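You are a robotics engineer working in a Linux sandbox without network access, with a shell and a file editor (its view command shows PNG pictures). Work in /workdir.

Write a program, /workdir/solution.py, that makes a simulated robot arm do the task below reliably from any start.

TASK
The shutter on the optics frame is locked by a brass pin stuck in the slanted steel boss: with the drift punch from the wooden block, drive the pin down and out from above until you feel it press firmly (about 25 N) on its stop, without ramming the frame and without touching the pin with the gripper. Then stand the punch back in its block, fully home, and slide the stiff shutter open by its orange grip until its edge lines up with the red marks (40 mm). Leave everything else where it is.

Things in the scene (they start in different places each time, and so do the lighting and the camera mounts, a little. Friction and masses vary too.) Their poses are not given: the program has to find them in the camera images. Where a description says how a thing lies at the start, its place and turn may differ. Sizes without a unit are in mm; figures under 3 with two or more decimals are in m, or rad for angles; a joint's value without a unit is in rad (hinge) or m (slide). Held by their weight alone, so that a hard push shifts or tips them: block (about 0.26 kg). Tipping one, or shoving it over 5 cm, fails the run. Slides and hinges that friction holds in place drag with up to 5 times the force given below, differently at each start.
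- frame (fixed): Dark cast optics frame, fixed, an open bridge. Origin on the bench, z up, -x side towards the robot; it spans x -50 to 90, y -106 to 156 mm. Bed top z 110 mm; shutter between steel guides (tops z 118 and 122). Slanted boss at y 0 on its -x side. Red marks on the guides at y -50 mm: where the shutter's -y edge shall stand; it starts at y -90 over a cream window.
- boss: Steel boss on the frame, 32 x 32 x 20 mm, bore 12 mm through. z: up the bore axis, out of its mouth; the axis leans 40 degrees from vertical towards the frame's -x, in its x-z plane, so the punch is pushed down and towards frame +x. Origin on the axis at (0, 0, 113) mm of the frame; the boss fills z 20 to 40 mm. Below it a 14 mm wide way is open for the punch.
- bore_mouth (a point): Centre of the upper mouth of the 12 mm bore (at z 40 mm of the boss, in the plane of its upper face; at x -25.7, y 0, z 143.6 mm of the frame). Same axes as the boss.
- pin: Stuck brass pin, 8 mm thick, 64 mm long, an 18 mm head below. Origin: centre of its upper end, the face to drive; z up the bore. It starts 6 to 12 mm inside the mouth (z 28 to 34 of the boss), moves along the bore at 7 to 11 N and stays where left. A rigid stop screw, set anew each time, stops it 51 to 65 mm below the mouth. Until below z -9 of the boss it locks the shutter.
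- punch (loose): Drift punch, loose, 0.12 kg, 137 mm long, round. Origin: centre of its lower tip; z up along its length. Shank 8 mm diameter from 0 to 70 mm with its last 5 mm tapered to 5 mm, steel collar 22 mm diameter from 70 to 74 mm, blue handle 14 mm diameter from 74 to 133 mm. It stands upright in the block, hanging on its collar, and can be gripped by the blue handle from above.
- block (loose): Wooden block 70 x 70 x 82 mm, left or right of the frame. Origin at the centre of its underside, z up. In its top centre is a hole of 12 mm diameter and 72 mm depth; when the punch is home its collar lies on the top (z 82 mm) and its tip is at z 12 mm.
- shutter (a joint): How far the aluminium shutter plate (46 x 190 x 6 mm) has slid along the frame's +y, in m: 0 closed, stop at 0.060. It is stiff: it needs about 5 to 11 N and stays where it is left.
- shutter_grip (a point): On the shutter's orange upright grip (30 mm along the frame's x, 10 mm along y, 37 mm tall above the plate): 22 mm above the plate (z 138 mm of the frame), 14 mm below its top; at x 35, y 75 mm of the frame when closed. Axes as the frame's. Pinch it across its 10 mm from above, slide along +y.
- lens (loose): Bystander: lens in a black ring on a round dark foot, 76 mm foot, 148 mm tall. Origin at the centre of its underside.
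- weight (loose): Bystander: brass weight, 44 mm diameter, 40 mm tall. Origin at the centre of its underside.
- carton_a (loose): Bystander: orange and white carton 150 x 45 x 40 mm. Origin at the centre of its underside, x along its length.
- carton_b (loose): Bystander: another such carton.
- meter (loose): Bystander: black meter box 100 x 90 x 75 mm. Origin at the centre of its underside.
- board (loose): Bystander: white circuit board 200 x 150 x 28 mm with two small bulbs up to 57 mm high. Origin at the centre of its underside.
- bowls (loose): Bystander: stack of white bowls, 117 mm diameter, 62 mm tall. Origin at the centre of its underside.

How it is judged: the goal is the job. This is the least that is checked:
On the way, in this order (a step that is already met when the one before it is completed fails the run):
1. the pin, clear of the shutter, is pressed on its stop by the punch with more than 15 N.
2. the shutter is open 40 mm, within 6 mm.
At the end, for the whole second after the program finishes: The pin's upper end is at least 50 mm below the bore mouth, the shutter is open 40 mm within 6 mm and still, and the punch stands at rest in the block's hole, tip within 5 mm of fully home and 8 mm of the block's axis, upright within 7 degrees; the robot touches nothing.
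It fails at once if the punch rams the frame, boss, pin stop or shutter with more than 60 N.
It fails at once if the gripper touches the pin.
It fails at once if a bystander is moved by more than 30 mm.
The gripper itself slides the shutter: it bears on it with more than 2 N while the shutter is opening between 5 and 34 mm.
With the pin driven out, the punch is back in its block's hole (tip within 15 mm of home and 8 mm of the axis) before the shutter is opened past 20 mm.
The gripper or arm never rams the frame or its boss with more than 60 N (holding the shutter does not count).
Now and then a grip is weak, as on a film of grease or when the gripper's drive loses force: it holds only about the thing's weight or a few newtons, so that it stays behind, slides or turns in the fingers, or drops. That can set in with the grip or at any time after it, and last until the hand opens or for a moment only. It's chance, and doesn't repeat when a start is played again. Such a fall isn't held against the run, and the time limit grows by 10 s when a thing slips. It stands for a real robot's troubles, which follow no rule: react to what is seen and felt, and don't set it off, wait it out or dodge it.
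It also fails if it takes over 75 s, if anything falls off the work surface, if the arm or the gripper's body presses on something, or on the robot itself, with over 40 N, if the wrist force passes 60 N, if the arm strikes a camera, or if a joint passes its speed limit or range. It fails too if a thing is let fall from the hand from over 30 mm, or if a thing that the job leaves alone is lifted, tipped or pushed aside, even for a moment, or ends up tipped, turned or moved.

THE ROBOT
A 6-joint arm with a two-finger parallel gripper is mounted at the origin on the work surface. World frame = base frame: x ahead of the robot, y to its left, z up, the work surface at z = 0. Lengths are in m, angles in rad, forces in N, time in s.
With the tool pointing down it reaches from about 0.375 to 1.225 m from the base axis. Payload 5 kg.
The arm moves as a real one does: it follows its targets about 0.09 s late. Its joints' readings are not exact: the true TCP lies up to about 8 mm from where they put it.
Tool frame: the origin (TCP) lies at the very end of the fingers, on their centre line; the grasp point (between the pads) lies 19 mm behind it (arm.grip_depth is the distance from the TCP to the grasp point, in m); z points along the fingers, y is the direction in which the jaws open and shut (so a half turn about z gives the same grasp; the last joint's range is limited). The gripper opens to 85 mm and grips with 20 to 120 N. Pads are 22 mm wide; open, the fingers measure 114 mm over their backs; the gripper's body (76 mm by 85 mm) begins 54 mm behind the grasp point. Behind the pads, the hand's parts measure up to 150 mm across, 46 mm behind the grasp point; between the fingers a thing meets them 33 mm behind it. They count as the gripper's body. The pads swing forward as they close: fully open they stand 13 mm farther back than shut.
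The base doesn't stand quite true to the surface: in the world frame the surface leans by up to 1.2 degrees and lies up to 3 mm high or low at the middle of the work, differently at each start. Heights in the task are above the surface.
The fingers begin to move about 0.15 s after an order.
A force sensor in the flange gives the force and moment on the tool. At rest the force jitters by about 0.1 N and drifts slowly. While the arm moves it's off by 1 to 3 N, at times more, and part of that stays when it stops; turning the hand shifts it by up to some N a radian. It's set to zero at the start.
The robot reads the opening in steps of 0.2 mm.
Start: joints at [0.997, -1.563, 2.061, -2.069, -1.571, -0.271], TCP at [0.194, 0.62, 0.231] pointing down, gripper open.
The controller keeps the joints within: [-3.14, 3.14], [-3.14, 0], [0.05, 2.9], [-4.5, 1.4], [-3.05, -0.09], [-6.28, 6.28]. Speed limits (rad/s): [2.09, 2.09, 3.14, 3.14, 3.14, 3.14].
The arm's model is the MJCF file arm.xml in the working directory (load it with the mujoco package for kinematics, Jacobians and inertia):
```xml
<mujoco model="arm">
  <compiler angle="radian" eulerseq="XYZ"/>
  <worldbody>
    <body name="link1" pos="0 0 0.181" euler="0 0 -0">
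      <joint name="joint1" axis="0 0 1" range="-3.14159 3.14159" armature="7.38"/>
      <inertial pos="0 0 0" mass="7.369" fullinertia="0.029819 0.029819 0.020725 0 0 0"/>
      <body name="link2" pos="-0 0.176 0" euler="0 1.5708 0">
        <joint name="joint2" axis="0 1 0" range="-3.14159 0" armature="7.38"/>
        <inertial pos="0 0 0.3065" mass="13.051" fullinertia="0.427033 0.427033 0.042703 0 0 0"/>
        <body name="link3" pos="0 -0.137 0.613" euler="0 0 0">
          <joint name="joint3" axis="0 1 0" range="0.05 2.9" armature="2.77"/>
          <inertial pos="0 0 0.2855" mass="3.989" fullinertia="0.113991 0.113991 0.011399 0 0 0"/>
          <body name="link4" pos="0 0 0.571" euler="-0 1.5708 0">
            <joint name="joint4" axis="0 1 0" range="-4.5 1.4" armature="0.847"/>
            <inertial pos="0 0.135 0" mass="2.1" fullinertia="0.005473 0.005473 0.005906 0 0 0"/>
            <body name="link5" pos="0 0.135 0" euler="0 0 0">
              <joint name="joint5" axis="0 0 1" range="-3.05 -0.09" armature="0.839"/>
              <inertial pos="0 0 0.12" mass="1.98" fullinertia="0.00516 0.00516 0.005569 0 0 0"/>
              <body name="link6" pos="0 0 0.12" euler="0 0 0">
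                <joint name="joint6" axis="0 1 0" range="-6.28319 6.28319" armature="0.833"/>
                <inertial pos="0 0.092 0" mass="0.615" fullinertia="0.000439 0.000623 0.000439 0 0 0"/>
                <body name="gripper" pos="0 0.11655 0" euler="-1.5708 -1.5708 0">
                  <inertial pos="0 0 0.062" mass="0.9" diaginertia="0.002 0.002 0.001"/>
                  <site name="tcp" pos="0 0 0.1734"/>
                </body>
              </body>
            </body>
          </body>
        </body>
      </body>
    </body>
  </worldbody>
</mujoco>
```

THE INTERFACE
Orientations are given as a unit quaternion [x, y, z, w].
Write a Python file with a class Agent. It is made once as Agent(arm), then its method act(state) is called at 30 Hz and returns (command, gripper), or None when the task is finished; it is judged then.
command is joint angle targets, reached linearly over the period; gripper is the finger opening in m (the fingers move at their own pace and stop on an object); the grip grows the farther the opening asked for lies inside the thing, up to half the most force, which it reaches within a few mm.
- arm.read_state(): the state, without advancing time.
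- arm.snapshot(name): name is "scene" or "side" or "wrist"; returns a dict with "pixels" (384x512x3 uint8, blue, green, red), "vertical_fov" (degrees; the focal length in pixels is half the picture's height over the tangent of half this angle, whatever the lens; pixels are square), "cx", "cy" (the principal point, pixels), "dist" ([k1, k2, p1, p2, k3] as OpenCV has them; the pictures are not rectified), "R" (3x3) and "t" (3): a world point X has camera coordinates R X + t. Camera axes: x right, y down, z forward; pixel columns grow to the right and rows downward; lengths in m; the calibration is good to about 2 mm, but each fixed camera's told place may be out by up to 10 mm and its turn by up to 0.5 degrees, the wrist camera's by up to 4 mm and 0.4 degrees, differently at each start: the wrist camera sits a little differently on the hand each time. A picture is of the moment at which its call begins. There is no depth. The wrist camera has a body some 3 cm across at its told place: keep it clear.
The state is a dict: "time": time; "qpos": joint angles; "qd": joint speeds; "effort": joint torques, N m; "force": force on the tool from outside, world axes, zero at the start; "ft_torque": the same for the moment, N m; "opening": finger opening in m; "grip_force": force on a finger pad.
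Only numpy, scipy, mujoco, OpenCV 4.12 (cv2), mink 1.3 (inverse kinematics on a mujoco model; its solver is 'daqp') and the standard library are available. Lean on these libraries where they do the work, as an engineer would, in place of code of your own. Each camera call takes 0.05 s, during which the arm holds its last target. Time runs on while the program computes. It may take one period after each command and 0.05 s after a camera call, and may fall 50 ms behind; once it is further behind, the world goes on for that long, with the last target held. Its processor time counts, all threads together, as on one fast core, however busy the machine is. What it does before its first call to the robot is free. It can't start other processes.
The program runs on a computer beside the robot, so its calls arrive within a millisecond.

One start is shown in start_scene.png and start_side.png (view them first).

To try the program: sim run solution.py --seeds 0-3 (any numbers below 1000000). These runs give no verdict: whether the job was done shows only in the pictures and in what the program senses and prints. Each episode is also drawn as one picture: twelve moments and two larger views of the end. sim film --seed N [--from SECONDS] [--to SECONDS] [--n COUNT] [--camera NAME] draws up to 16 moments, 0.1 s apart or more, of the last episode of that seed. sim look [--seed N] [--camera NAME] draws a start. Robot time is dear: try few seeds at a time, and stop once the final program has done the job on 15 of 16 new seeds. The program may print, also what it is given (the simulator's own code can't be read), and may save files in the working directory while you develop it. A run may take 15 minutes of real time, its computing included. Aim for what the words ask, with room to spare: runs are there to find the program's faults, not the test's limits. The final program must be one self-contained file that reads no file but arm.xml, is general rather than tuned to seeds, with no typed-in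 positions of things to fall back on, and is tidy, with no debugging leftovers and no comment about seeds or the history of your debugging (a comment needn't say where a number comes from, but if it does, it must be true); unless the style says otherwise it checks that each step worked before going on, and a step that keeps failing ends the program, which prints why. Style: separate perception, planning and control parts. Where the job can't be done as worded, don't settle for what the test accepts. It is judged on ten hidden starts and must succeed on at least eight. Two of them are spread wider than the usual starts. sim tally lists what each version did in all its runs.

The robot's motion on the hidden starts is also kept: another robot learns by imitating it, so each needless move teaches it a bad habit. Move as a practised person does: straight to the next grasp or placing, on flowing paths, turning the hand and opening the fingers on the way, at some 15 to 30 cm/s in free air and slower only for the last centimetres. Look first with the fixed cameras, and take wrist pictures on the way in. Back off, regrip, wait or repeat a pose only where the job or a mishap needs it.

View /workdir/start_scene.png

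View /workdir/start_side.png

```bash
cd /workdir; ls -la; cat arm.xml; sim --help; nproc; python -V; python -c "import mujoco, cv2, mink, scipy; print(mujoco.__version__, scipy.__version__)"; pip list 2>/dev/null
```

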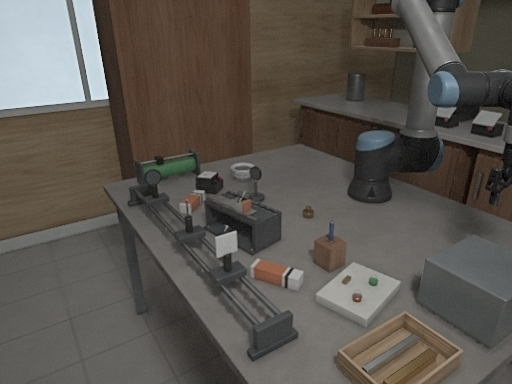

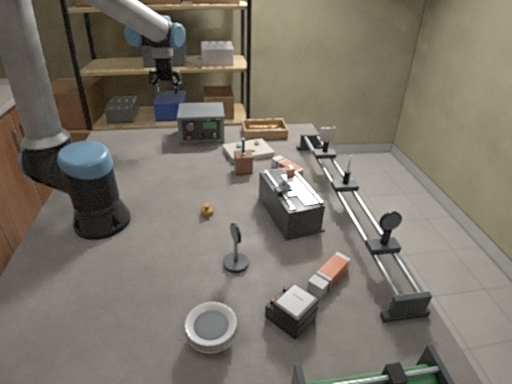

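```text
total 536
drwxr-xr-x  3 agent agent   4096 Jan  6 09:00 .
drwxr-xr-x 23 root  root    4096 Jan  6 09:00 ..
-rw-r--r--  1 agent agent   1916 Jan  1  1970 arm.xml
drwxr-xr-x  2 agent agent   4096 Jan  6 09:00 pics
-rw-r--r--  1 agent agent 261500 Jan  1  1970 start_scene.png
-rw-r--r--  1 agent agent 269006 Jan  1  1970 start_side.png
<mujoco model="arm">
  <compiler angle="radian" eulerseq="XYZ"/>
  <worldbody>
    <body name="link1" pos="0 0 0.181" euler="0 0 -0">
      <joint name="joint1" axis="0 0 1" range="-3.14159 3.14159" armature="7.38"/>
      <inertial pos="0 0 0" mass="7.369" fullinertia="0.029819 0.029819 0.020725 0 0 0"/>
      <body name="link2" pos="-0 0.176 0" euler="0 1.5708 0">
        <joint name="joint2" axis="0 1 0" range="-3.14159 0" armature="7.38"/>
        <inertial pos="0 0 0.3065" mass="13.051" fullinertia="0.427033 0.427033 0.042703 0 0 0"/>
        <body name="link3" pos="0 -0.137 0.613" euler="0 0 0">
          <joint name="joint3" axis="0 1 0" range="0.05 2.9" armature="2.77"/>
          <inertial pos="0 0 0.2855" mass="3.989" fullinertia="0.113991 0.113991 0.011399 0 0 0"/>
          <body name="link4" pos="0 0 0.571" euler="-0 1.5708 0">
            <joint name="joint4" axis="0 1 0" range="-4.5 1.4" armature="0.847"/>
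            <inertial pos="0 0.135 0" mass="2.1" fullinertia="0.005473 0.005473 0.005906 0 0 0"/>
            <body name="link5" pos="0 0.135 0" euler="0 0 0">
              <joint name="joint5" axis="0 0 1" range="-3.05 -0.09" armature="0.839"/>
              <inertial pos="0 0 0.12" mass="1.98" fullinertia="0.00516 0.00516 0.005569 0 0 0"/>
              <body name="link6" pos="0 0 0.12" euler="0 0 0">
                <joint name="joint6" axis="0 1 0" range="-6.28319 6.28319" armature="0.833"/>
                <inertial pos="0 0.092 0" mass="0.615" fullinertia="0.000439 0.000623 0.000439 0 0 0"/>
                <body name="gripper" pos="0 0.11655 0" euler="-1.5708 -1.5708 0">
                  <inertial pos="0 0 0.062" mass="0.9" diaginertia="0.002 0.002 0.001"/>
                  <site name="tcp" pos="0 0 0.1734"/>
                </body>
              </body>
            </body>
          </body>
        </body>
      </body>
    </body>
  </worldbody>
</mujoco>usage: sim [-h] {run,look,film,tally} ...

positional arguments:
  {run,look,film,tally}

options:
  -h, --help            show this help message and exit
4
Python 3.13.15
3.10.0 1.16.1
```

```bash
cd /workdir; for c in run look film tally; do sim $c --help; done; ls pics; sim tally
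```

```text
usage: sim run [-h] [--seeds SEEDS] [--film] program

positional arguments:
  program

options:
  -h, --help     show this help message and exit
  --seeds SEEDS
  --film
usage: sim look [-h] [--seed SEED] [--camera CAMERA]

options:
  -h, --help       show this help message and exit
  --seed SEED
  --camera CAMERA
usage: sim film [-h] [--seed SEED] [--from START] [--to STOP] [--n N]
                [--camera CAMERA]

options:
  -h, --help       show this help message and exit
  --seed SEED
  --from START
  --to STOP
  --n N
  --camera CAMERA
usage: sim tally [-h] [program]

positional arguments:
  program

options:
  -h, --help  show this help message and exit
no runs yet
```

```bash
cd /workdir; time sim look --seed 1; sim look --seed 2 --camera wrist; ls -la pics
```

```text
picture: /workdir/pics/look_1.png
picture: /workdir/pics/look_2.png
total 484
drwxr-xr-x 2 agent agent   4096 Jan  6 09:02 .
drwxr-xr-x 3 agent agent   4096 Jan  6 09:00 ..
-rw-r--r-- 1 agent agent 260134 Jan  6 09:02 look_1.png
-rw-r--r-- 1 agent agent 223727 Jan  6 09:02 look_2.png

real	0m1.691s
user	0m0.025s
sys	0m0.008s
```

View /workdir/pics/look_1.png

View /workdir/pics/look_2.png

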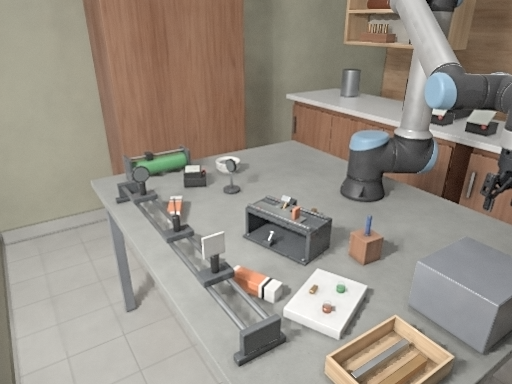

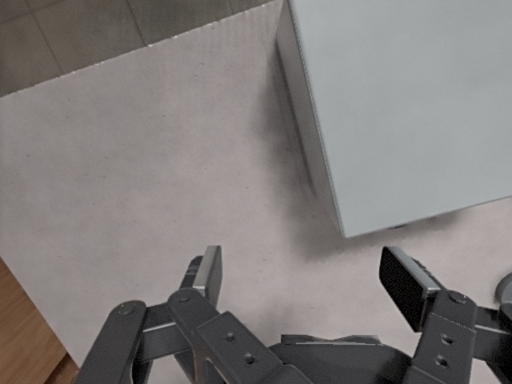

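```bash
mkdir -p /workdir/dev/data; cd /workdir; cat > dev/probe0.py <<'E'
import pickle, time, os, numpy as np
class Agent:
    def __init__(s, arm):
        s.arm=arm
    def act(s, st):
        d={n:s.arm.snapshot(n) for n in ("scene","side","wrist")}
        d['state']=st
        k=len([f for f in os.listdir('/workdir/dev/data') if f.startswith('start')])
        print(os.getcwd(), dir(s.arm), s.arm.grip_depth, st)
        for n in ("scene","side","wrist"):
            print(n,{a:b for a,b in d[n].items() if a!='pixels'})
        pickle.dump(d,open('/workdir/dev/data/start_%d.pkl'%time.time_ns(),'wb'))
        return None
E
time sim run dev/probe0.py --seeds 0; ls dev/data pics
```

```text
seed 0: ran (1.45 s)
  peaks (forces smoothed over 0.04 s; joint_speed as a share of its limit): {'wrist_N': 0.03, 'joint_speed': 0.0}
  printed:
    /workdir ['MotionError', '__class__', '__delattr__', '__dict__', '__dir__', '__doc__', '__eq__', '__format__', '__ge__', '__getattribute__', '__getstate__', '__gt__', '__hash__', '__init__', '__init_subclass__', '__le__', '__lt__', '__module__', '__ne__', '__new__', '__reduce__', '__reduce_ex__', '__repr__', '__setattr__', '__sizeof__', '__str__', '__subclasshook__', '__weakref__', 'grip_depth', 'read_state', 'snapshot'] 0.0187 {'time': 0.0, 'qpos': array([ 0.99698809, -1.56330644,  2.0612226 , -2.06879543, -1.5707998 ,
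           -0.27103104]), 'qd': array([ 1.14468526e-03, -5.68026484e-04, -2.17393691e-03, -1.19500976e-03,
           -1.58398936e-03, -3.76508136e-05]), 'effort': array([ 2.38948181e-02, -4.31053541e+01, -4.10590625e+01, -4.08218327e+00,
           -1.46690194e-02,  3.85887123e-03]), 'force': array([0., 0., 0.]), 'ft_torque': array([-7.48787655e-05, -1.05356815e-03,  6.37314332e-04]), 'grip_force': 0.0, 'opening': 0.085511}
    scene {'vertical_fov': 53.73250747837135, 'cx': 262.92903903930426, 'cy': 198.94790937262965, 'dist': array([-0.00948024,  0.        ,  0.        ,  0.        ,  0.        ]), 'R': array([[-0.83530603,  0.54948487,  0.01817146],
           [ 0.23413489,  0.38543906, -0.89253436],
           [-0.49743812, -0.74128477, -0.45061315]]), 't': array([ 0.43181026, -0.02141238,  1.67206061])}
    side {'vertical_fov': 57.9716043730515, 'cx': 254.8354551761969, 'cy': 190.5452275065953, 'dist': array([-0.09663048,  0.        ,  0.        ,  0.        ,  0.        ]), 'R': array([[ 0.98953537, -0.14427166,  0.00233262],
           [-0.07529159, -0.53006831, -0.84460568],
           [ 0.12308911,  0.83559157, -0.53538379]]), 't': array([-0.52586204,  0.11379822,  1.1601185 ])}
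    wrist {'vertical_fov': 69.9937749885122, 'cx': 258.2159884548408, 'cy': 189.8630432590705, 'dist': array([0.00916865, 0.        , 0.        , 0.        , 0.        ]), 'R': array([[ 0.95476864, -0.29734733,  0.00118509],
           [-0.28349463, -0.90907141,  0.30531944],
           [-0.08970858, -0.2918454 , -0.95224925]]), 't': array([0.02199634, 0.57979484, 0.57967996])}
1 run
dev/data:
start_1799226190171714136.pkl

pics:
look_1.png
look_2.png

real	0m2.792s
user	0m0.027s
sys	0m0.004s
```

```bash
cd /workdir; sed -i '/print/d; /for n in ("scene","side","wrist"):$/d' dev/probe0.py; cat dev/probe0.py; for s in $(seq 0 15); do rm -f dev/data/start_1*[0-9][0-9][0-9].pkl; sim run dev/probe0.py --seeds $s >/dev/null; mv dev/data/start_1????????*.pkl dev/data/s$s.pkl; done; ls dev/data
cat > dev/m.py <<'E'
import pickle,cv2,numpy as np
for cam in('scene','side'):
    ims=[pickle.load(open(f'dev/data/s{i}.pkl','rb'))[cam]['pixels'] for i in range(16)]
    cv2.imwrite(f'dev/{cam}.png',np.vstack([np.hstack(ims[i*4:i*4+4]) for i in range(4)]))
for i in range(16):
    d=pickle.load(open(f'dev/data/s{i}.pkl','rb'))
    print(i,d['state']['qpos'].round(2),[( (-d[c]['R'].T@d[c]['t']).round(3).tolist(),round(d[c]['vertical_fov'],1),d[c]['dist'][0].round(3)) for c in('scene','side','wrist')])
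E
python dev/m.py
```

View /workdir/dev/scene.png

View /workdir/dev/side.png

```text
import pickle, time, os, numpy as np
class Agent:
    def __init__(s, arm):
        s.arm=arm
    def act(s, st):
        d={n:s.arm.snapshot(n) for n in ("scene","side","wrist")}
        d['state']=st
        k=len([f for f in os.listdir('/workdir/dev/data') if f.startswith('start')])
        pickle.dump(d,open('/workdir/dev/data/start_%d.pkl'%time.time_ns(),'wb'))
        return None
s0.pkl
s1.pkl
s10.pkl
s11.pkl
s12.pkl
s13.pkl
s14.pkl
s15.pkl
s2.pkl
s3.pkl
s4.pkl
s5.pkl
s6.pkl
s7.pkl
s8.pkl
s9.pkl
0 [ 1.   -1.56  2.06 -2.07 -1.57 -0.27] [([1.197, 1.01, 0.726], 53.7, np.float64(-0.009)), ([0.386, -0.985, 0.718], 58.0, np.float64(-0.097)), ([0.195, 0.703, 0.375], 70.0, np.float64(0.009))]
1 [ 1.   -1.56  2.06 -2.07 -1.57 -0.27] [([1.213, 0.999, 0.658], 53.7, np.float64(-0.009)), ([0.398, -0.962, 0.744], 58.0, np.float64(-0.097)), ([0.195, 0.703, 0.375], 70.0, np.float64(0.009))]
2 [ 1.   -1.56  2.06 -2.07 -1.57 -0.27] [([1.213, 1.018, 0.711], 53.7, np.float64(-0.009)), ([0.38, -0.967, 0.75], 58.0, np.float64(-0.097)), ([0.195, 0.703, 0.375], 70.0, np.float64(0.009))]
3 [ 1.   -1.56  2.06 -2.07 -1.57 -0.27] [([1.202, 1.009, 0.713], 53.7, np.float64(-0.009)), ([0.351, -0.953, 0.718], 58.0, np.float64(-0.097)), ([0.195, 0.703, 0.375], 70.0, np.float64(0.009))]
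4 [ 1.   -1.56  2.06 -2.07 -1.57 -0.27] [([1.221, 1.04, 0.69], 53.7, np.float64(-0.009)), ([0.41, -0.989, 0.764], 58.0, np.float64(-0.097)), ([0.195, 0.703, 0.375], 70.0, np.float64(0.009))]
5 [ 1.   -1.56  2.06 -2.07 -1.57 -0.27] [([1.206, 0.997, 0.713], 53.7, np.float64(-0.009)), ([0.367, -0.979, 0.732], 58.0, np.float64(-0.097)), ([0.195, 0.703, 0.375], 70.0, np.float64(0.009))]
6 [ 1.   -1.56  2.06 -2.07 -1.57 -0.27] [([1.21, 1.014, 0.701], 53.7, np.float64(-0.009)), ([0.395, -0.975, 0.744], 58.0, np.float64(-0.097)), ([0.195, 0.703, 0.375], 70.0, np.float64(0.009))]
7 [ 1.   -1.56  2.06 -2.07 -1.57 -0.27] [([1.184, 0.993, 0.695], 53.7, np.float64(-0.009)), ([0.36, -0.991, 0.734], 58.0, np.float64(-0.097)), ([0.195, 0.703, 0.375], 70.0, np.float64(0.009))]
8 [ 1.   -1.56  2.06 -2.07 -1.57 -0.27] [([1.237, 1.021, 0.663], 53.7, np.float64(-0.009)), ([0.405, -0.976, 0.77], 58.0, np.float64(-0.097)), ([0.195, 0.703, 0.375], 70.0, np.float64(0.009))]
9 [ 1.   -1.56  2.06 -2.07 -1.57 -0.27] [([1.211, 1.032, 0.666], 53.7, np.float64(-0.009)), ([0.408, -0.954, 0.755], 58.0, np.float64(-0.097)), ([0.195, 0.703, 0.375], 70.0, np.float64(0.009))]
10 [ 1.   -1.56  2.06 -2.07 -1.57 -0.27] [([1.21, 1.022, 0.696], 53.7, np.float64(-0.009)), ([0.413, -0.96, 0.764], 58.0, np.float64(-0.097)), ([0.195, 0.703, 0.375], 70.0, np.float64(0.009))]
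11 [ 1.   -1.56  2.06 -2.07 -1.57 -0.27] [([1.186, 1.041, 0.69], 53.7, np.float64(-0.009)), ([0.388, -0.974, 0.776], 58.0, np.float64(-0.097)), ([0.195, 0.703, 0.375], 70.0, np.float64(0.009))]
12 [ 1.   -1.56  2.06 -2.07 -1.57 -0.27] [([1.194, 1.034, 0.704], 53.7, np.float64(-0.009)), ([0.357, -0.948, 0.77], 58.0, np.float64(-0.097)), ([0.195, 0.703, 0.375], 70.0, np.float64(0.009))]
13 [ 1.   -1.56  2.06 -2.07 -1.57 -0.27] [([1.228, 1.019, 0.697], 53.7, np.float64(-0.009)), ([0.381, -0.974, 0.757], 58.0, np.float64(-0.097)), ([0.195, 0.703, 0.375], 70.0, np.float64(0.009))]
14 [ 1.   -1.56  2.06 -2.07 -1.57 -0.27] [([1.208, 1.017, 0.688], 53.7, np.float64(-0.009)), ([0.37, -0.974, 0.751], 58.0, np.float64(-0.097)), ([0.195, 0.703, 0.375], 70.0, np.float64(0.009))]
15 [ 1.   -1.56  2.06 -2.07 -1.57 -0.27] [([1.195, 0.984, 0.695], 53.7, np.float64(-0.009)), ([0.378, -0.975, 0.74], 58.0, np.float64(-0.097)), ([0.195, 0.703, 0.375], 70.0, np.float64(0.009))]
```

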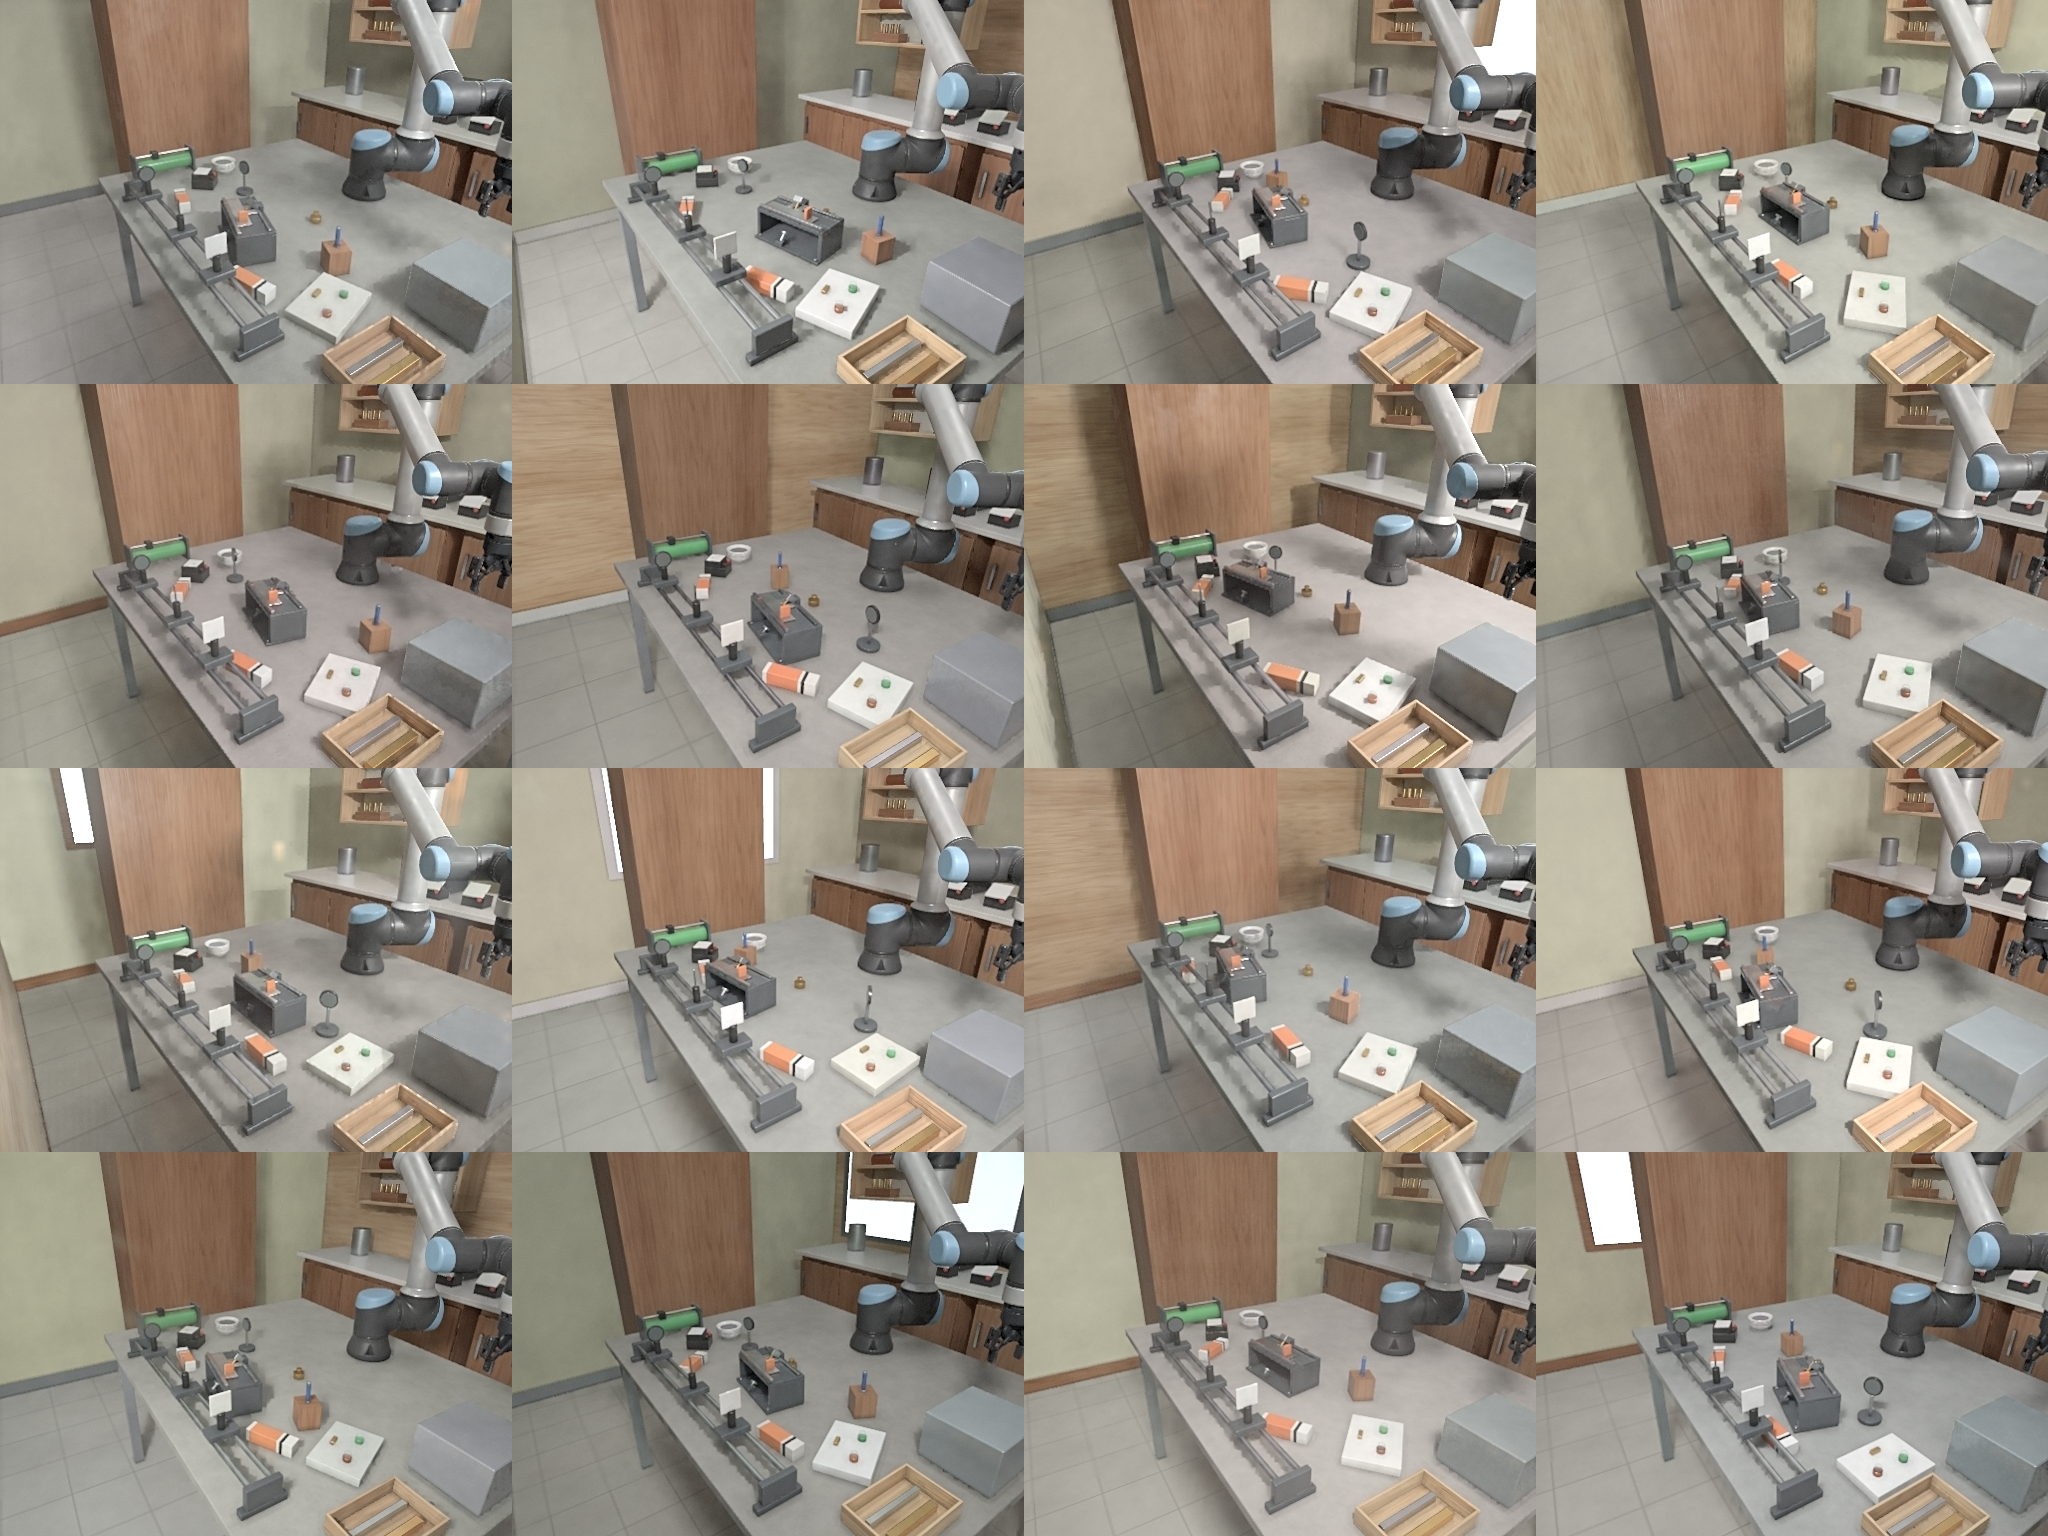

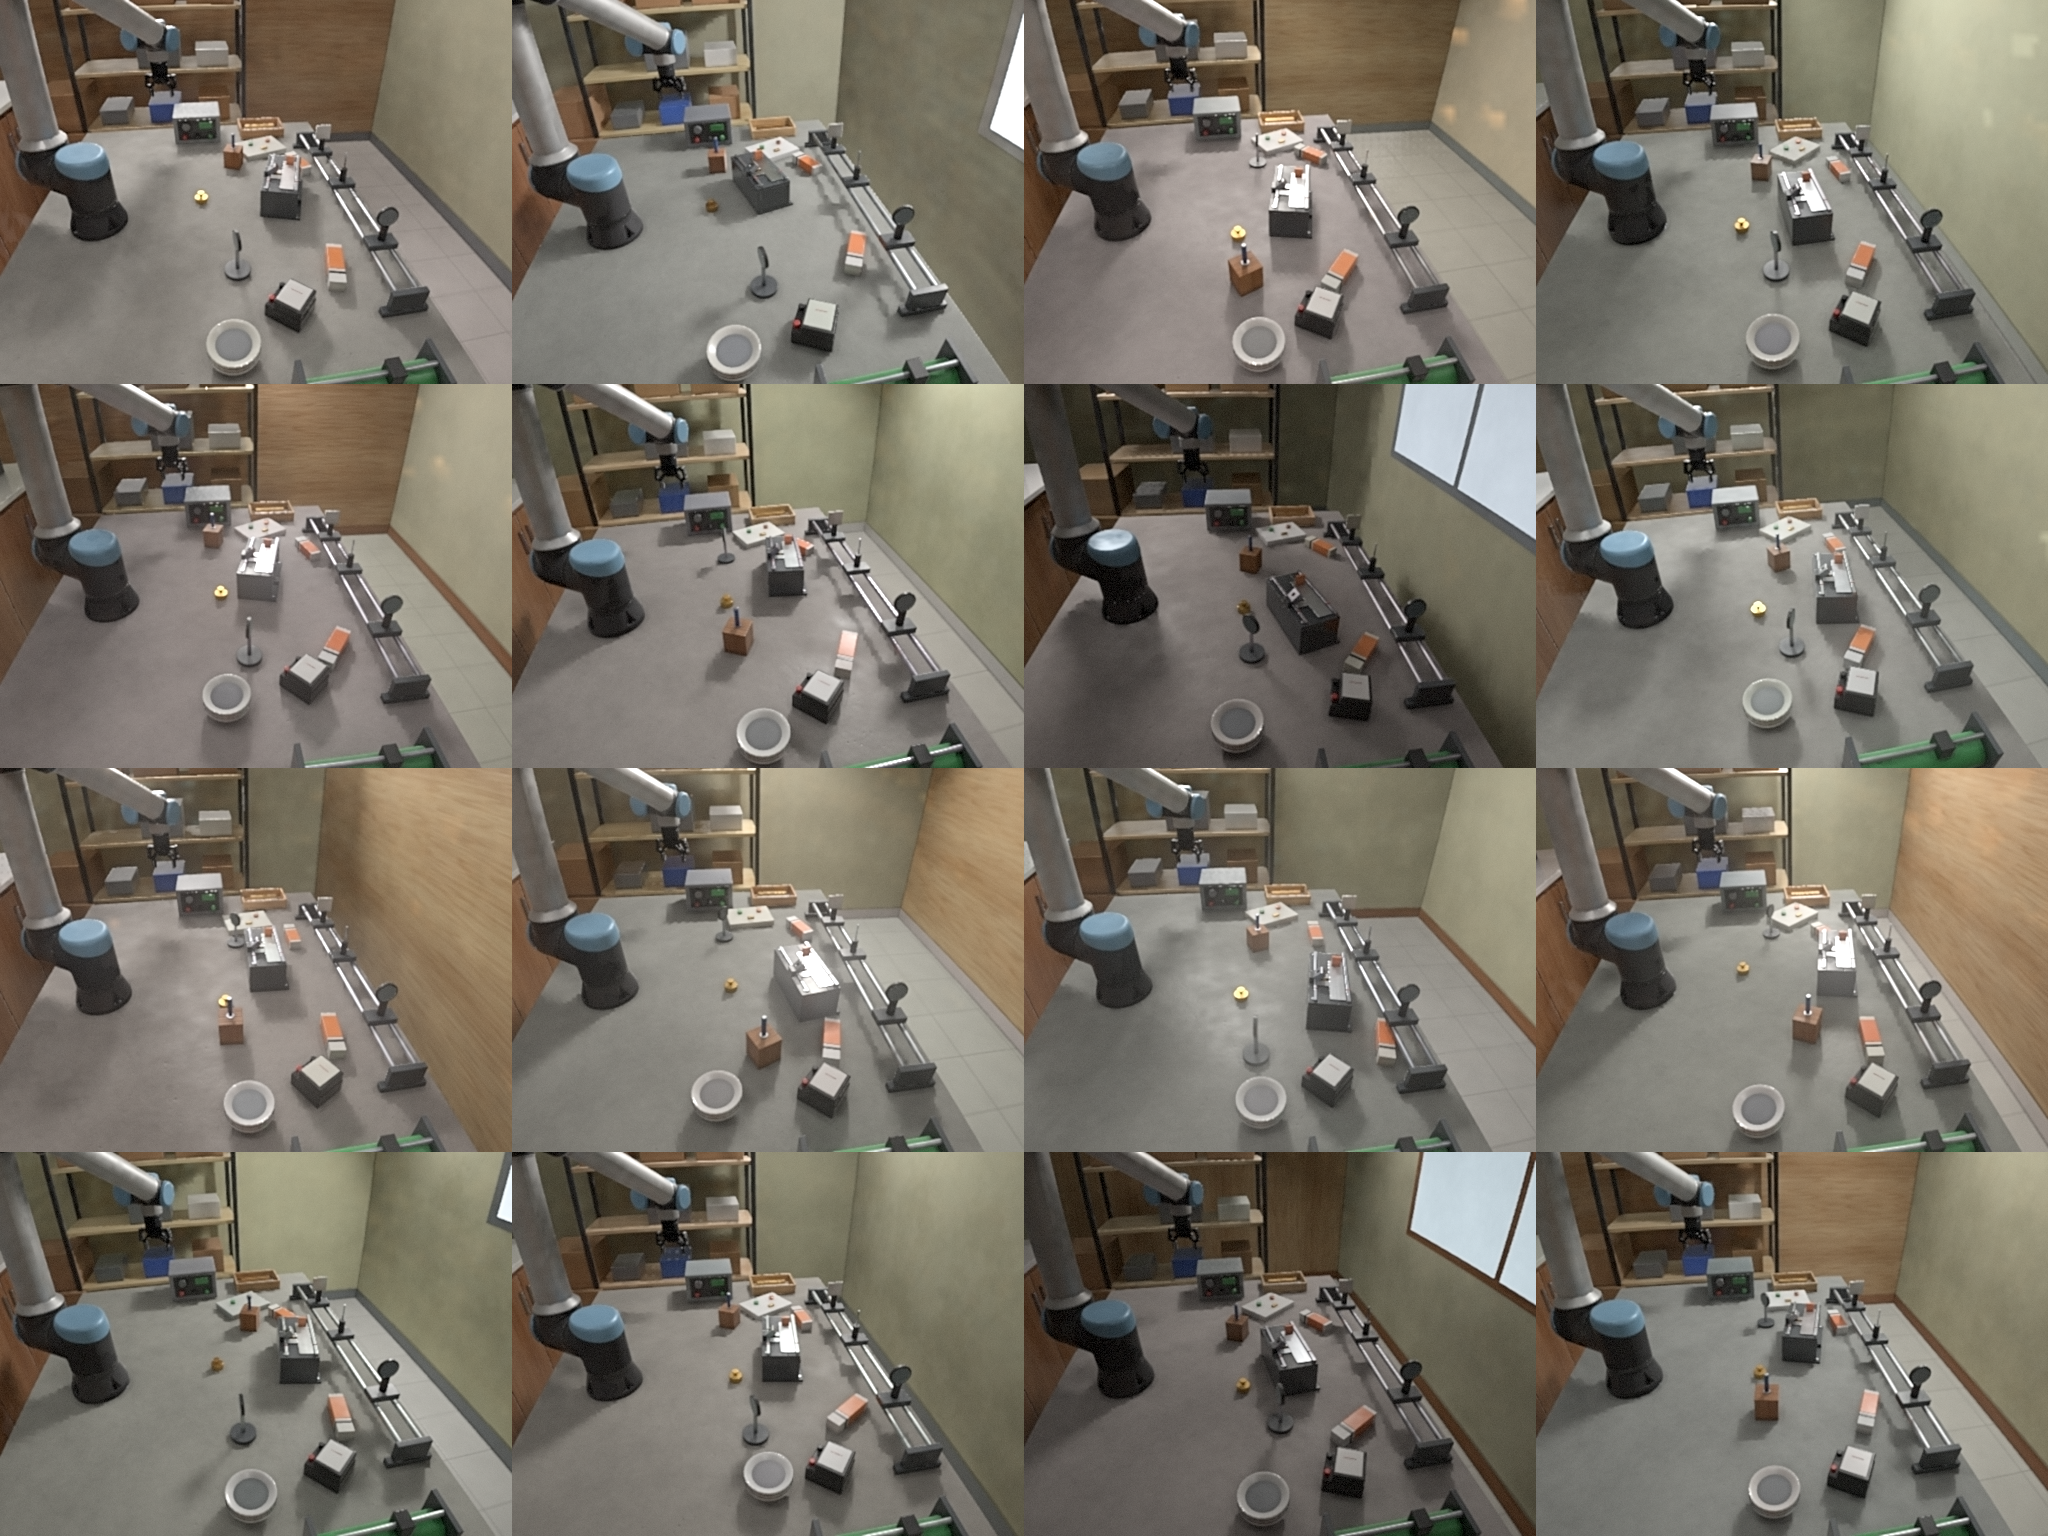

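```bash
cd /workdir; cat > dev/m2.py <<'E'
import pickle,cv2,numpy as np
def proj(c,X):
    p,_=cv2.projectPoints(np.array(X,float).reshape(-1,3),cv2.Rodrigues(c['R'])[0],c['t'],K(c),c['dist']);return p.reshape(-1,2)
def K(c):
    f=192/np.tan(np.radians(c['vertical_fov'])/2);return np.array([[f,0,c['cx']],[0,f,c['cy']],[0,0,1]])
rows=[]
for i in (1,4,6,9):
    d=pickle.load(open(f'dev/data/s{i}.pkl','rb'));r=[]
    for cam in('scene','side'):
        u,v=proj(d[cam],[.64,0,.06])[0].astype(int)
        r.append(cv2.resize(d[cam]['pixels'][v-60:v+60,u-100:u+100],None,fx=4,fy=4,interpolation=cv2.INTER_CUBIC))
    rows.append(np.hstack(r))
cv2.imwrite('dev/z.png',np.vstack(rows))
E
python dev/m2.py
```

View /workdir/dev/z.png

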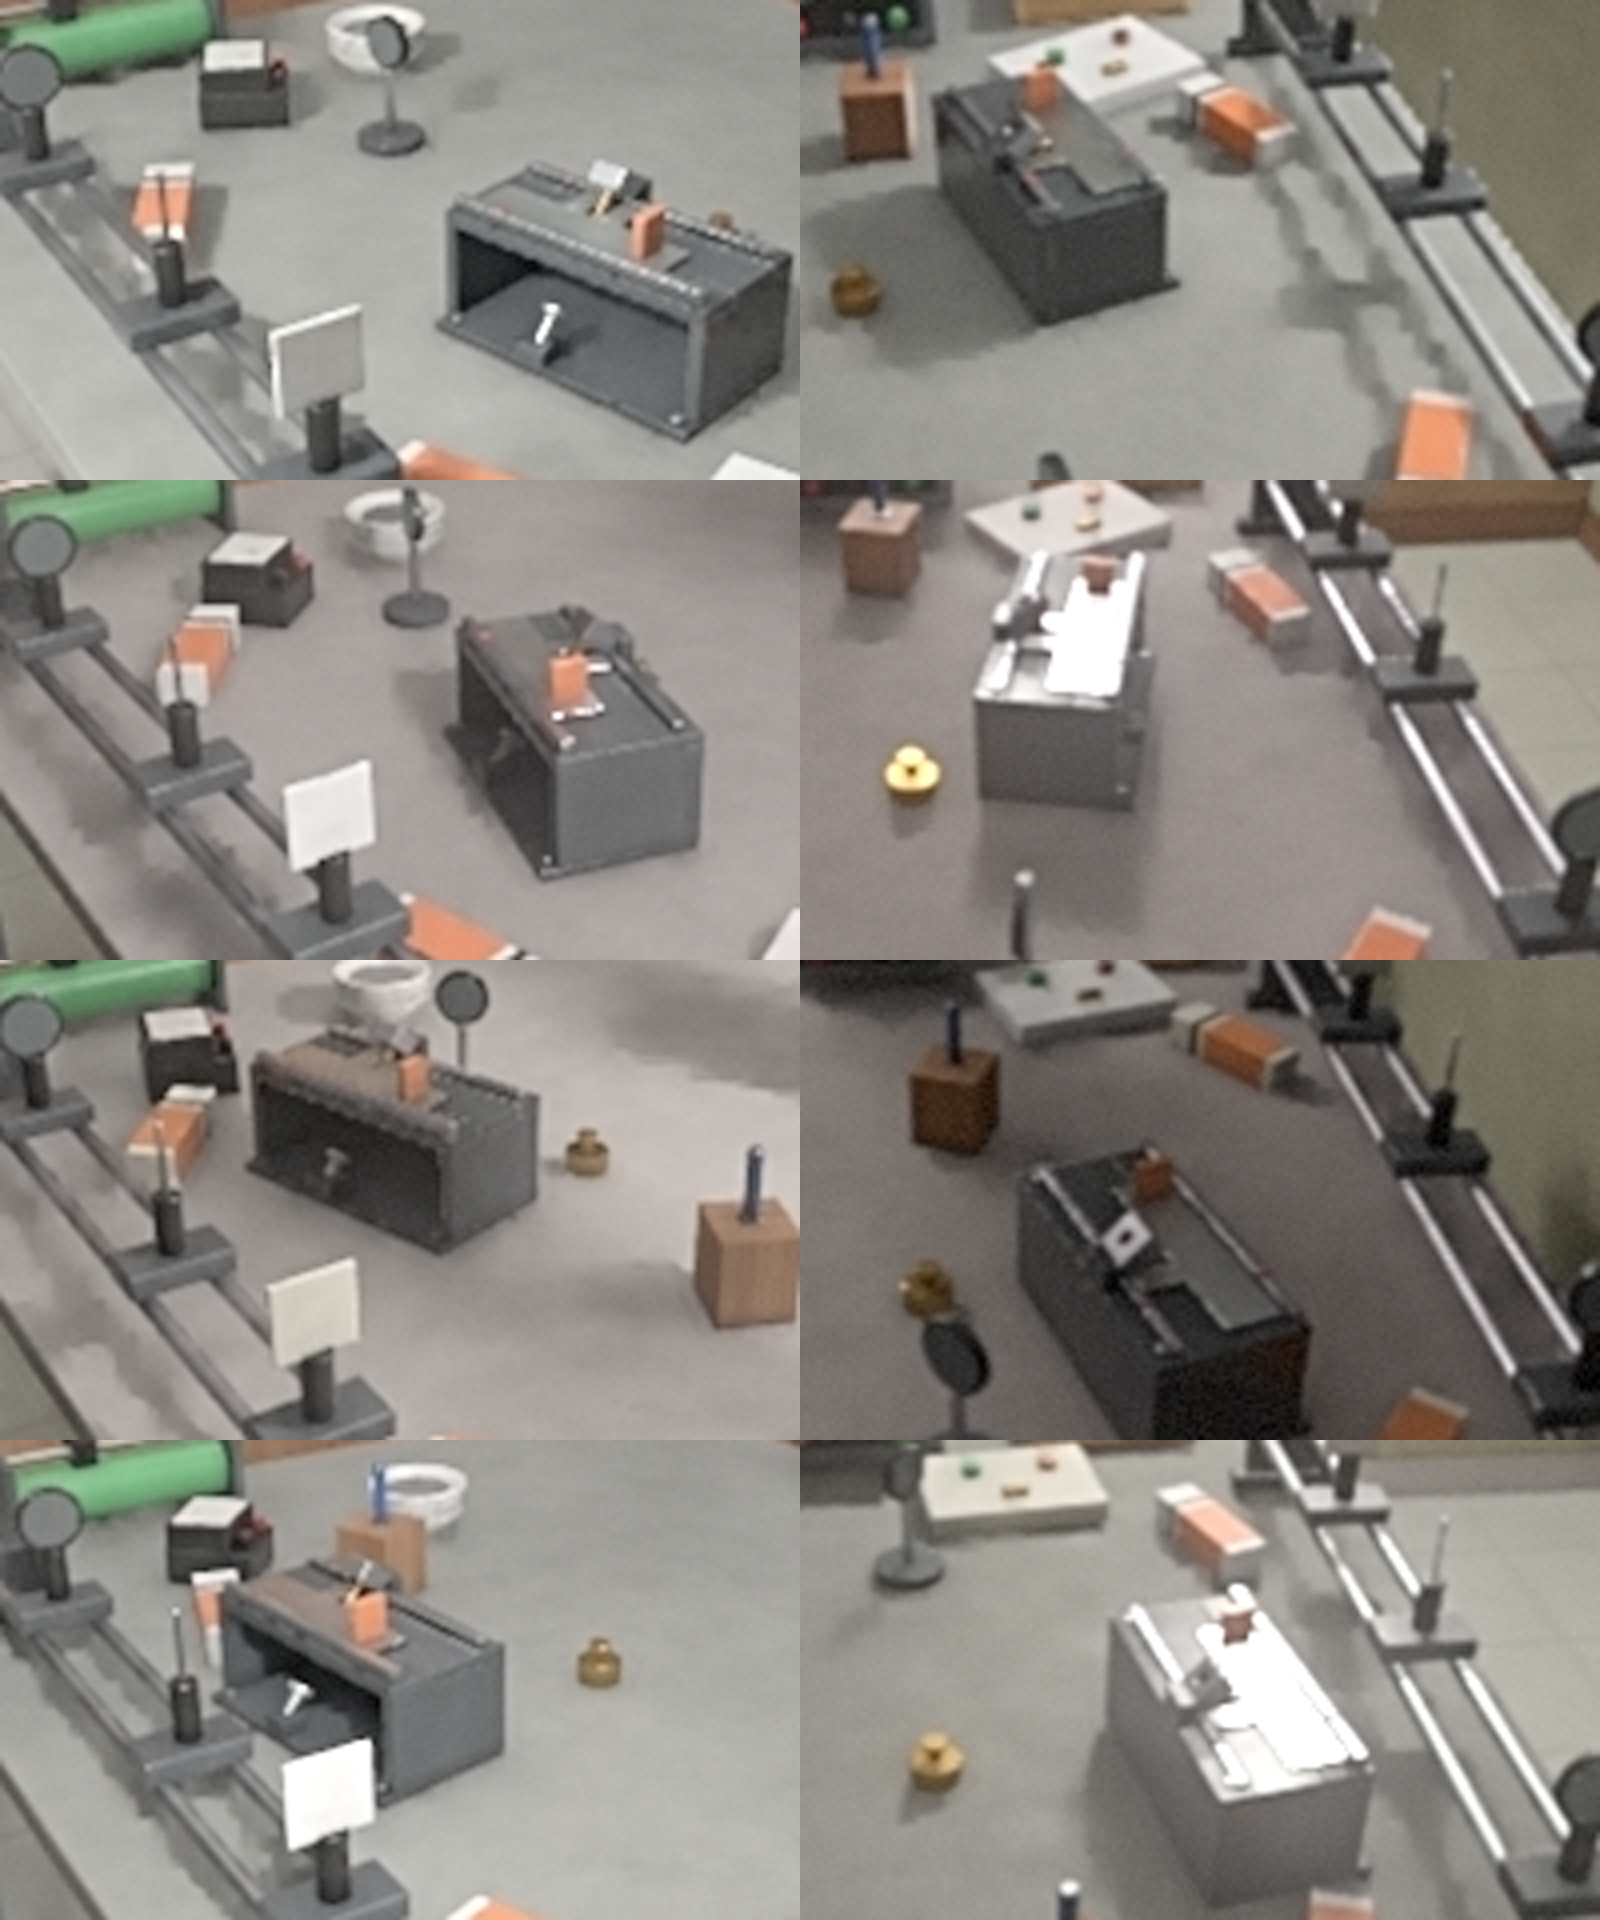

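```bash
cd /workdir; cat > dev/common.py <<'E'
import pickle,cv2,numpy as np
def K(c):
    f=192/np.tan(np.radians(c['vertical_fov'])/2);return np.array([[f,0,c['cx']],[0,f,c['cy']],[0,0,1]])
def proj(c,X):
    p,_=cv2.projectPoints(np.array(X,float).reshape(-1,3),cv2.Rodrigues(c['R'])[0],c['t'],K(c),c['dist']);return p.reshape(-1,2)
def ray(c,uv):
    n=cv2.undistortPoints(np.array(uv,float).reshape(1,1,2),K(c),c['dist']).ravel()
    d=c['R'].T@np.r_[n,1];return -c['R'].T@c['t'],d/np.linalg.norm(d)
def tri(rs):
    A=sum(np.eye(3)-np.outer(d,d) for o,d in rs);b=sum((np.eye(3)-np.outer(d,d))@o for o,d in rs)
    X=np.linalg.solve(A,b);return X,max(np.linalg.norm(np.cross(X-o,d)) for o,d in rs)
def load(i):return pickle.load(open(f'/workdir/dev/data/s{i}.pkl','rb'))
E
cat > dev/c1.py <<'E'
from common import *
import mujoco
np.set_printoptions(precision=3,suppress=True,linewidth=200)
m=mujoco.MjModel.from_xml_path('/workdir/arm.xml');dd=mujoco.MjData(m)
for i in range(3):
    d=load(i);dd.qpos[:]=d['state']['qpos'];mujoco.mj_kinematics(m,dd);R=dd.site_xmat[0].reshape(3,3);p=dd.site_xpos[0];c=d['wrist']
    print(R,p,R.T@(-c['R'].T@c['t']-p)*1000,R.T@c['R'].T,c['cx'],c['cy'])
for i in range(16):
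    d=load(i)
    for name in('blue','orange'):
        B={}
        for cam in('scene','side'):
            im=d[cam]['pixels'];h,s,v=cv2.split(cv2.cvtColor(im,cv2.COLOR_BGR2HSV))
            mk=((h>100)&(h<125)&(s>70)&(v>25)) if name=='blue' else ((h>3)&(h<16)&(s>100)&(v>60))
            n,l,st,ce=cv2.connectedComponentsWithStats(mk.astype('u1'))
            B[cam]=[(ce[k],st[k,4],np.median(np.c_[h[l==k],s[l==k],v[l==k]],0)) for k in range(1,n) if 3<st[k,4]<250]
        for a in B['scene']:
            for b in B['side']:
                X,e=tri([ray(d['scene'],a[0]),ray(d['side'],b[0])])
                if e<.015 and .09<X[2]<.16 and .3<X[0]<1 and abs(X[1])<.6:print(i,name,X,round(e,3),a[1:],b[1:])
E
cd dev; python c1.py | sed 's/np.int32//g;s/array//g'
```

```text
[[ 0.298  0.955  0.   ]
 [ 0.955 -0.298  0.   ]
 [ 0.     0.    -1.   ]] [0.194 0.62  0.231] [  79.083  -23.091 -143.613] [[ 0.001 -0.952 -0.305]
 [ 1.     0.     0.001]
 [-0.001 -0.305  0.952]] 258.2159884548408 189.8630432590705
[[ 0.298  0.955  0.   ]
 [ 0.955 -0.298  0.   ]
 [ 0.     0.    -1.   ]] [0.194 0.62  0.231] [  79.069  -23.083 -143.61 ] [[ 0.001 -0.952 -0.305]
 [ 1.     0.     0.001]
 [-0.001 -0.305  0.952]] 258.2159884548408 189.8630432590705
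[[ 0.298  0.955  0.   ]
 [ 0.955 -0.298  0.   ]
 [ 0.     0.    -1.   ]] [0.194 0.62  0.231] [  79.073  -23.069 -143.623] [[ 0.001 -0.952 -0.305]
 [ 1.     0.     0.001]
 [-0.001 -0.305  0.952]] 258.2159884548408 189.8630432590705
0 orange [0.672 0.11  0.138] 0.003 ((42), ([ 11., 111., 209.])) ((38), ([  9., 116., 152.]))
1 blue [0.375 0.352 0.115] 0.003 ((34), ([110.,  82., 145.])) ((13), ([110.,  84.,  84.]))
1 orange [0.531 0.193 0.123] 0.001 ((32), ([  9. , 121.5, 122. ])) ((53), ([ 10., 119., 151.]))
2 orange [0.617 0.034 0.128] 0.003 ((43), ([ 10., 114., 224.])) ((40), ([ 10. , 130. , 131.5]))
3 orange [ 0.564 -0.003  0.142] 0.005 ((6), ([ 12. , 115.5, 131. ])) ((39), ([  9., 125., 102.]))
3 orange [0.573 0.015 0.129] 0.0 ((48), ([ 10. , 108. , 248.5])) ((39), ([  9., 125., 102.]))
5 orange [0.636 0.185 0.142] 0.005 ((82), ([  9. , 116. , 216.5])) ((32), ([  8. , 116. , 141.5]))
6 orange [ 0.584 -0.076  0.139] 0.006 ((30), ([ 10. , 109. , 178.5])) ((69), ([ 10., 141.,  74.]))
7 orange [0.669 0.002 0.141] 0.0 ((42), ([ 10., 112., 218.])) ((5), ([ 10., 102., 143.]))
8 orange [0.597 0.13  0.128] 0.001 ((38), ([ 11., 109., 236.])) ((24), ([ 10., 107., 159.]))
10 orange [ 0.714 -0.062  0.136] 0.001 ((37), ([  9., 110., 228.])) ((18), ([  8. , 106.5, 140.5]))
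12 orange [0.704 0.058 0.135] 0.006 ((61), ([ 11., 116., 206.])) ((43), ([ 10., 113., 127.]))
12 orange [0.649 0.353 0.156] 0.004 ((8), ([ 12. , 101.5, 150. ])) ((4), ([ 15., 111., 101.]))
12 orange [0.664 0.354 0.156] 0.008 ((8), ([ 12. , 101.5, 150. ])) ((8), ([ 15. , 112. , 100.5]))
12 orange [0.652 0.363 0.151] 0.005 ((6), ([ 12. , 101.5, 154.5])) ((4), ([ 15., 111., 101.]))
12 orange [0.667 0.364 0.151] 0.008 ((6), ([ 12. , 101.5, 154.5])) ((8), ([ 15. , 112. , 100.5]))
12 orange [0.658 0.382 0.141] 0.008 ((5), ([ 12., 104., 155.])) ((4), ([ 15., 111., 101.]))
12 orange [0.674 0.382 0.141] 0.005 ((5), ([ 12., 104., 155.])) ((8), ([ 15. , 112. , 100.5]))
12 orange [0.67  0.43  0.152] 0.012 ((22), ([ 12., 102., 158.])) ((48), ([ 15. , 135.5,  94.5]))
12 orange [0.66  0.407 0.131] 0.004 ((22), ([ 12., 102., 158.])) ((4), ([ 15., 111., 101.]))
12 orange [0.676 0.408 0.131] 0.009 ((22), ([ 12., 102., 158.])) ((8), ([ 15. , 112. , 100.5]))
12 orange [0.664 0.393 0.134] 0.011 ((4), ([ 12. , 101.5, 158. ])) ((4), ([ 15., 111., 101.]))
12 orange [0.679 0.393 0.134] 0.002 ((4), ([ 12. , 101.5, 158. ])) ((8), ([ 15. , 112. , 100.5]))
12 orange [0.669 0.443 0.149] 0.007 ((21), ([ 12., 102., 155.])) ((48), ([ 15. , 135.5,  94.5]))
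12 orange [0.659 0.421 0.127] 0.001 ((21), ([ 12., 102., 155.])) ((4), ([ 15., 111., 101.]))
12 orange [0.674 0.421 0.127] 0.014 ((21), ([ 12., 102., 155.])) ((8), ([ 15. , 112. , 100.5]))
13 orange [0.607 0.102 0.133] 0.001 ((51), ([ 11., 116., 185.])) ((29), ([ 10., 111., 115.]))
14 orange [0.561 0.009 0.138] 0.001 ((6), ([ 12. , 125.5,  89.5])) ((33), ([  8., 124.,  78.]))
14 orange [0.566 0.03  0.125] 0.001 ((31), ([  9., 109., 205.])) ((33), ([  8., 124.,  78.]))
15 orange [0.643 0.202 0.128] 0.002 ((76), ([  8. , 119.5, 198.5])) ((31), ([  8., 122., 125.]))
```

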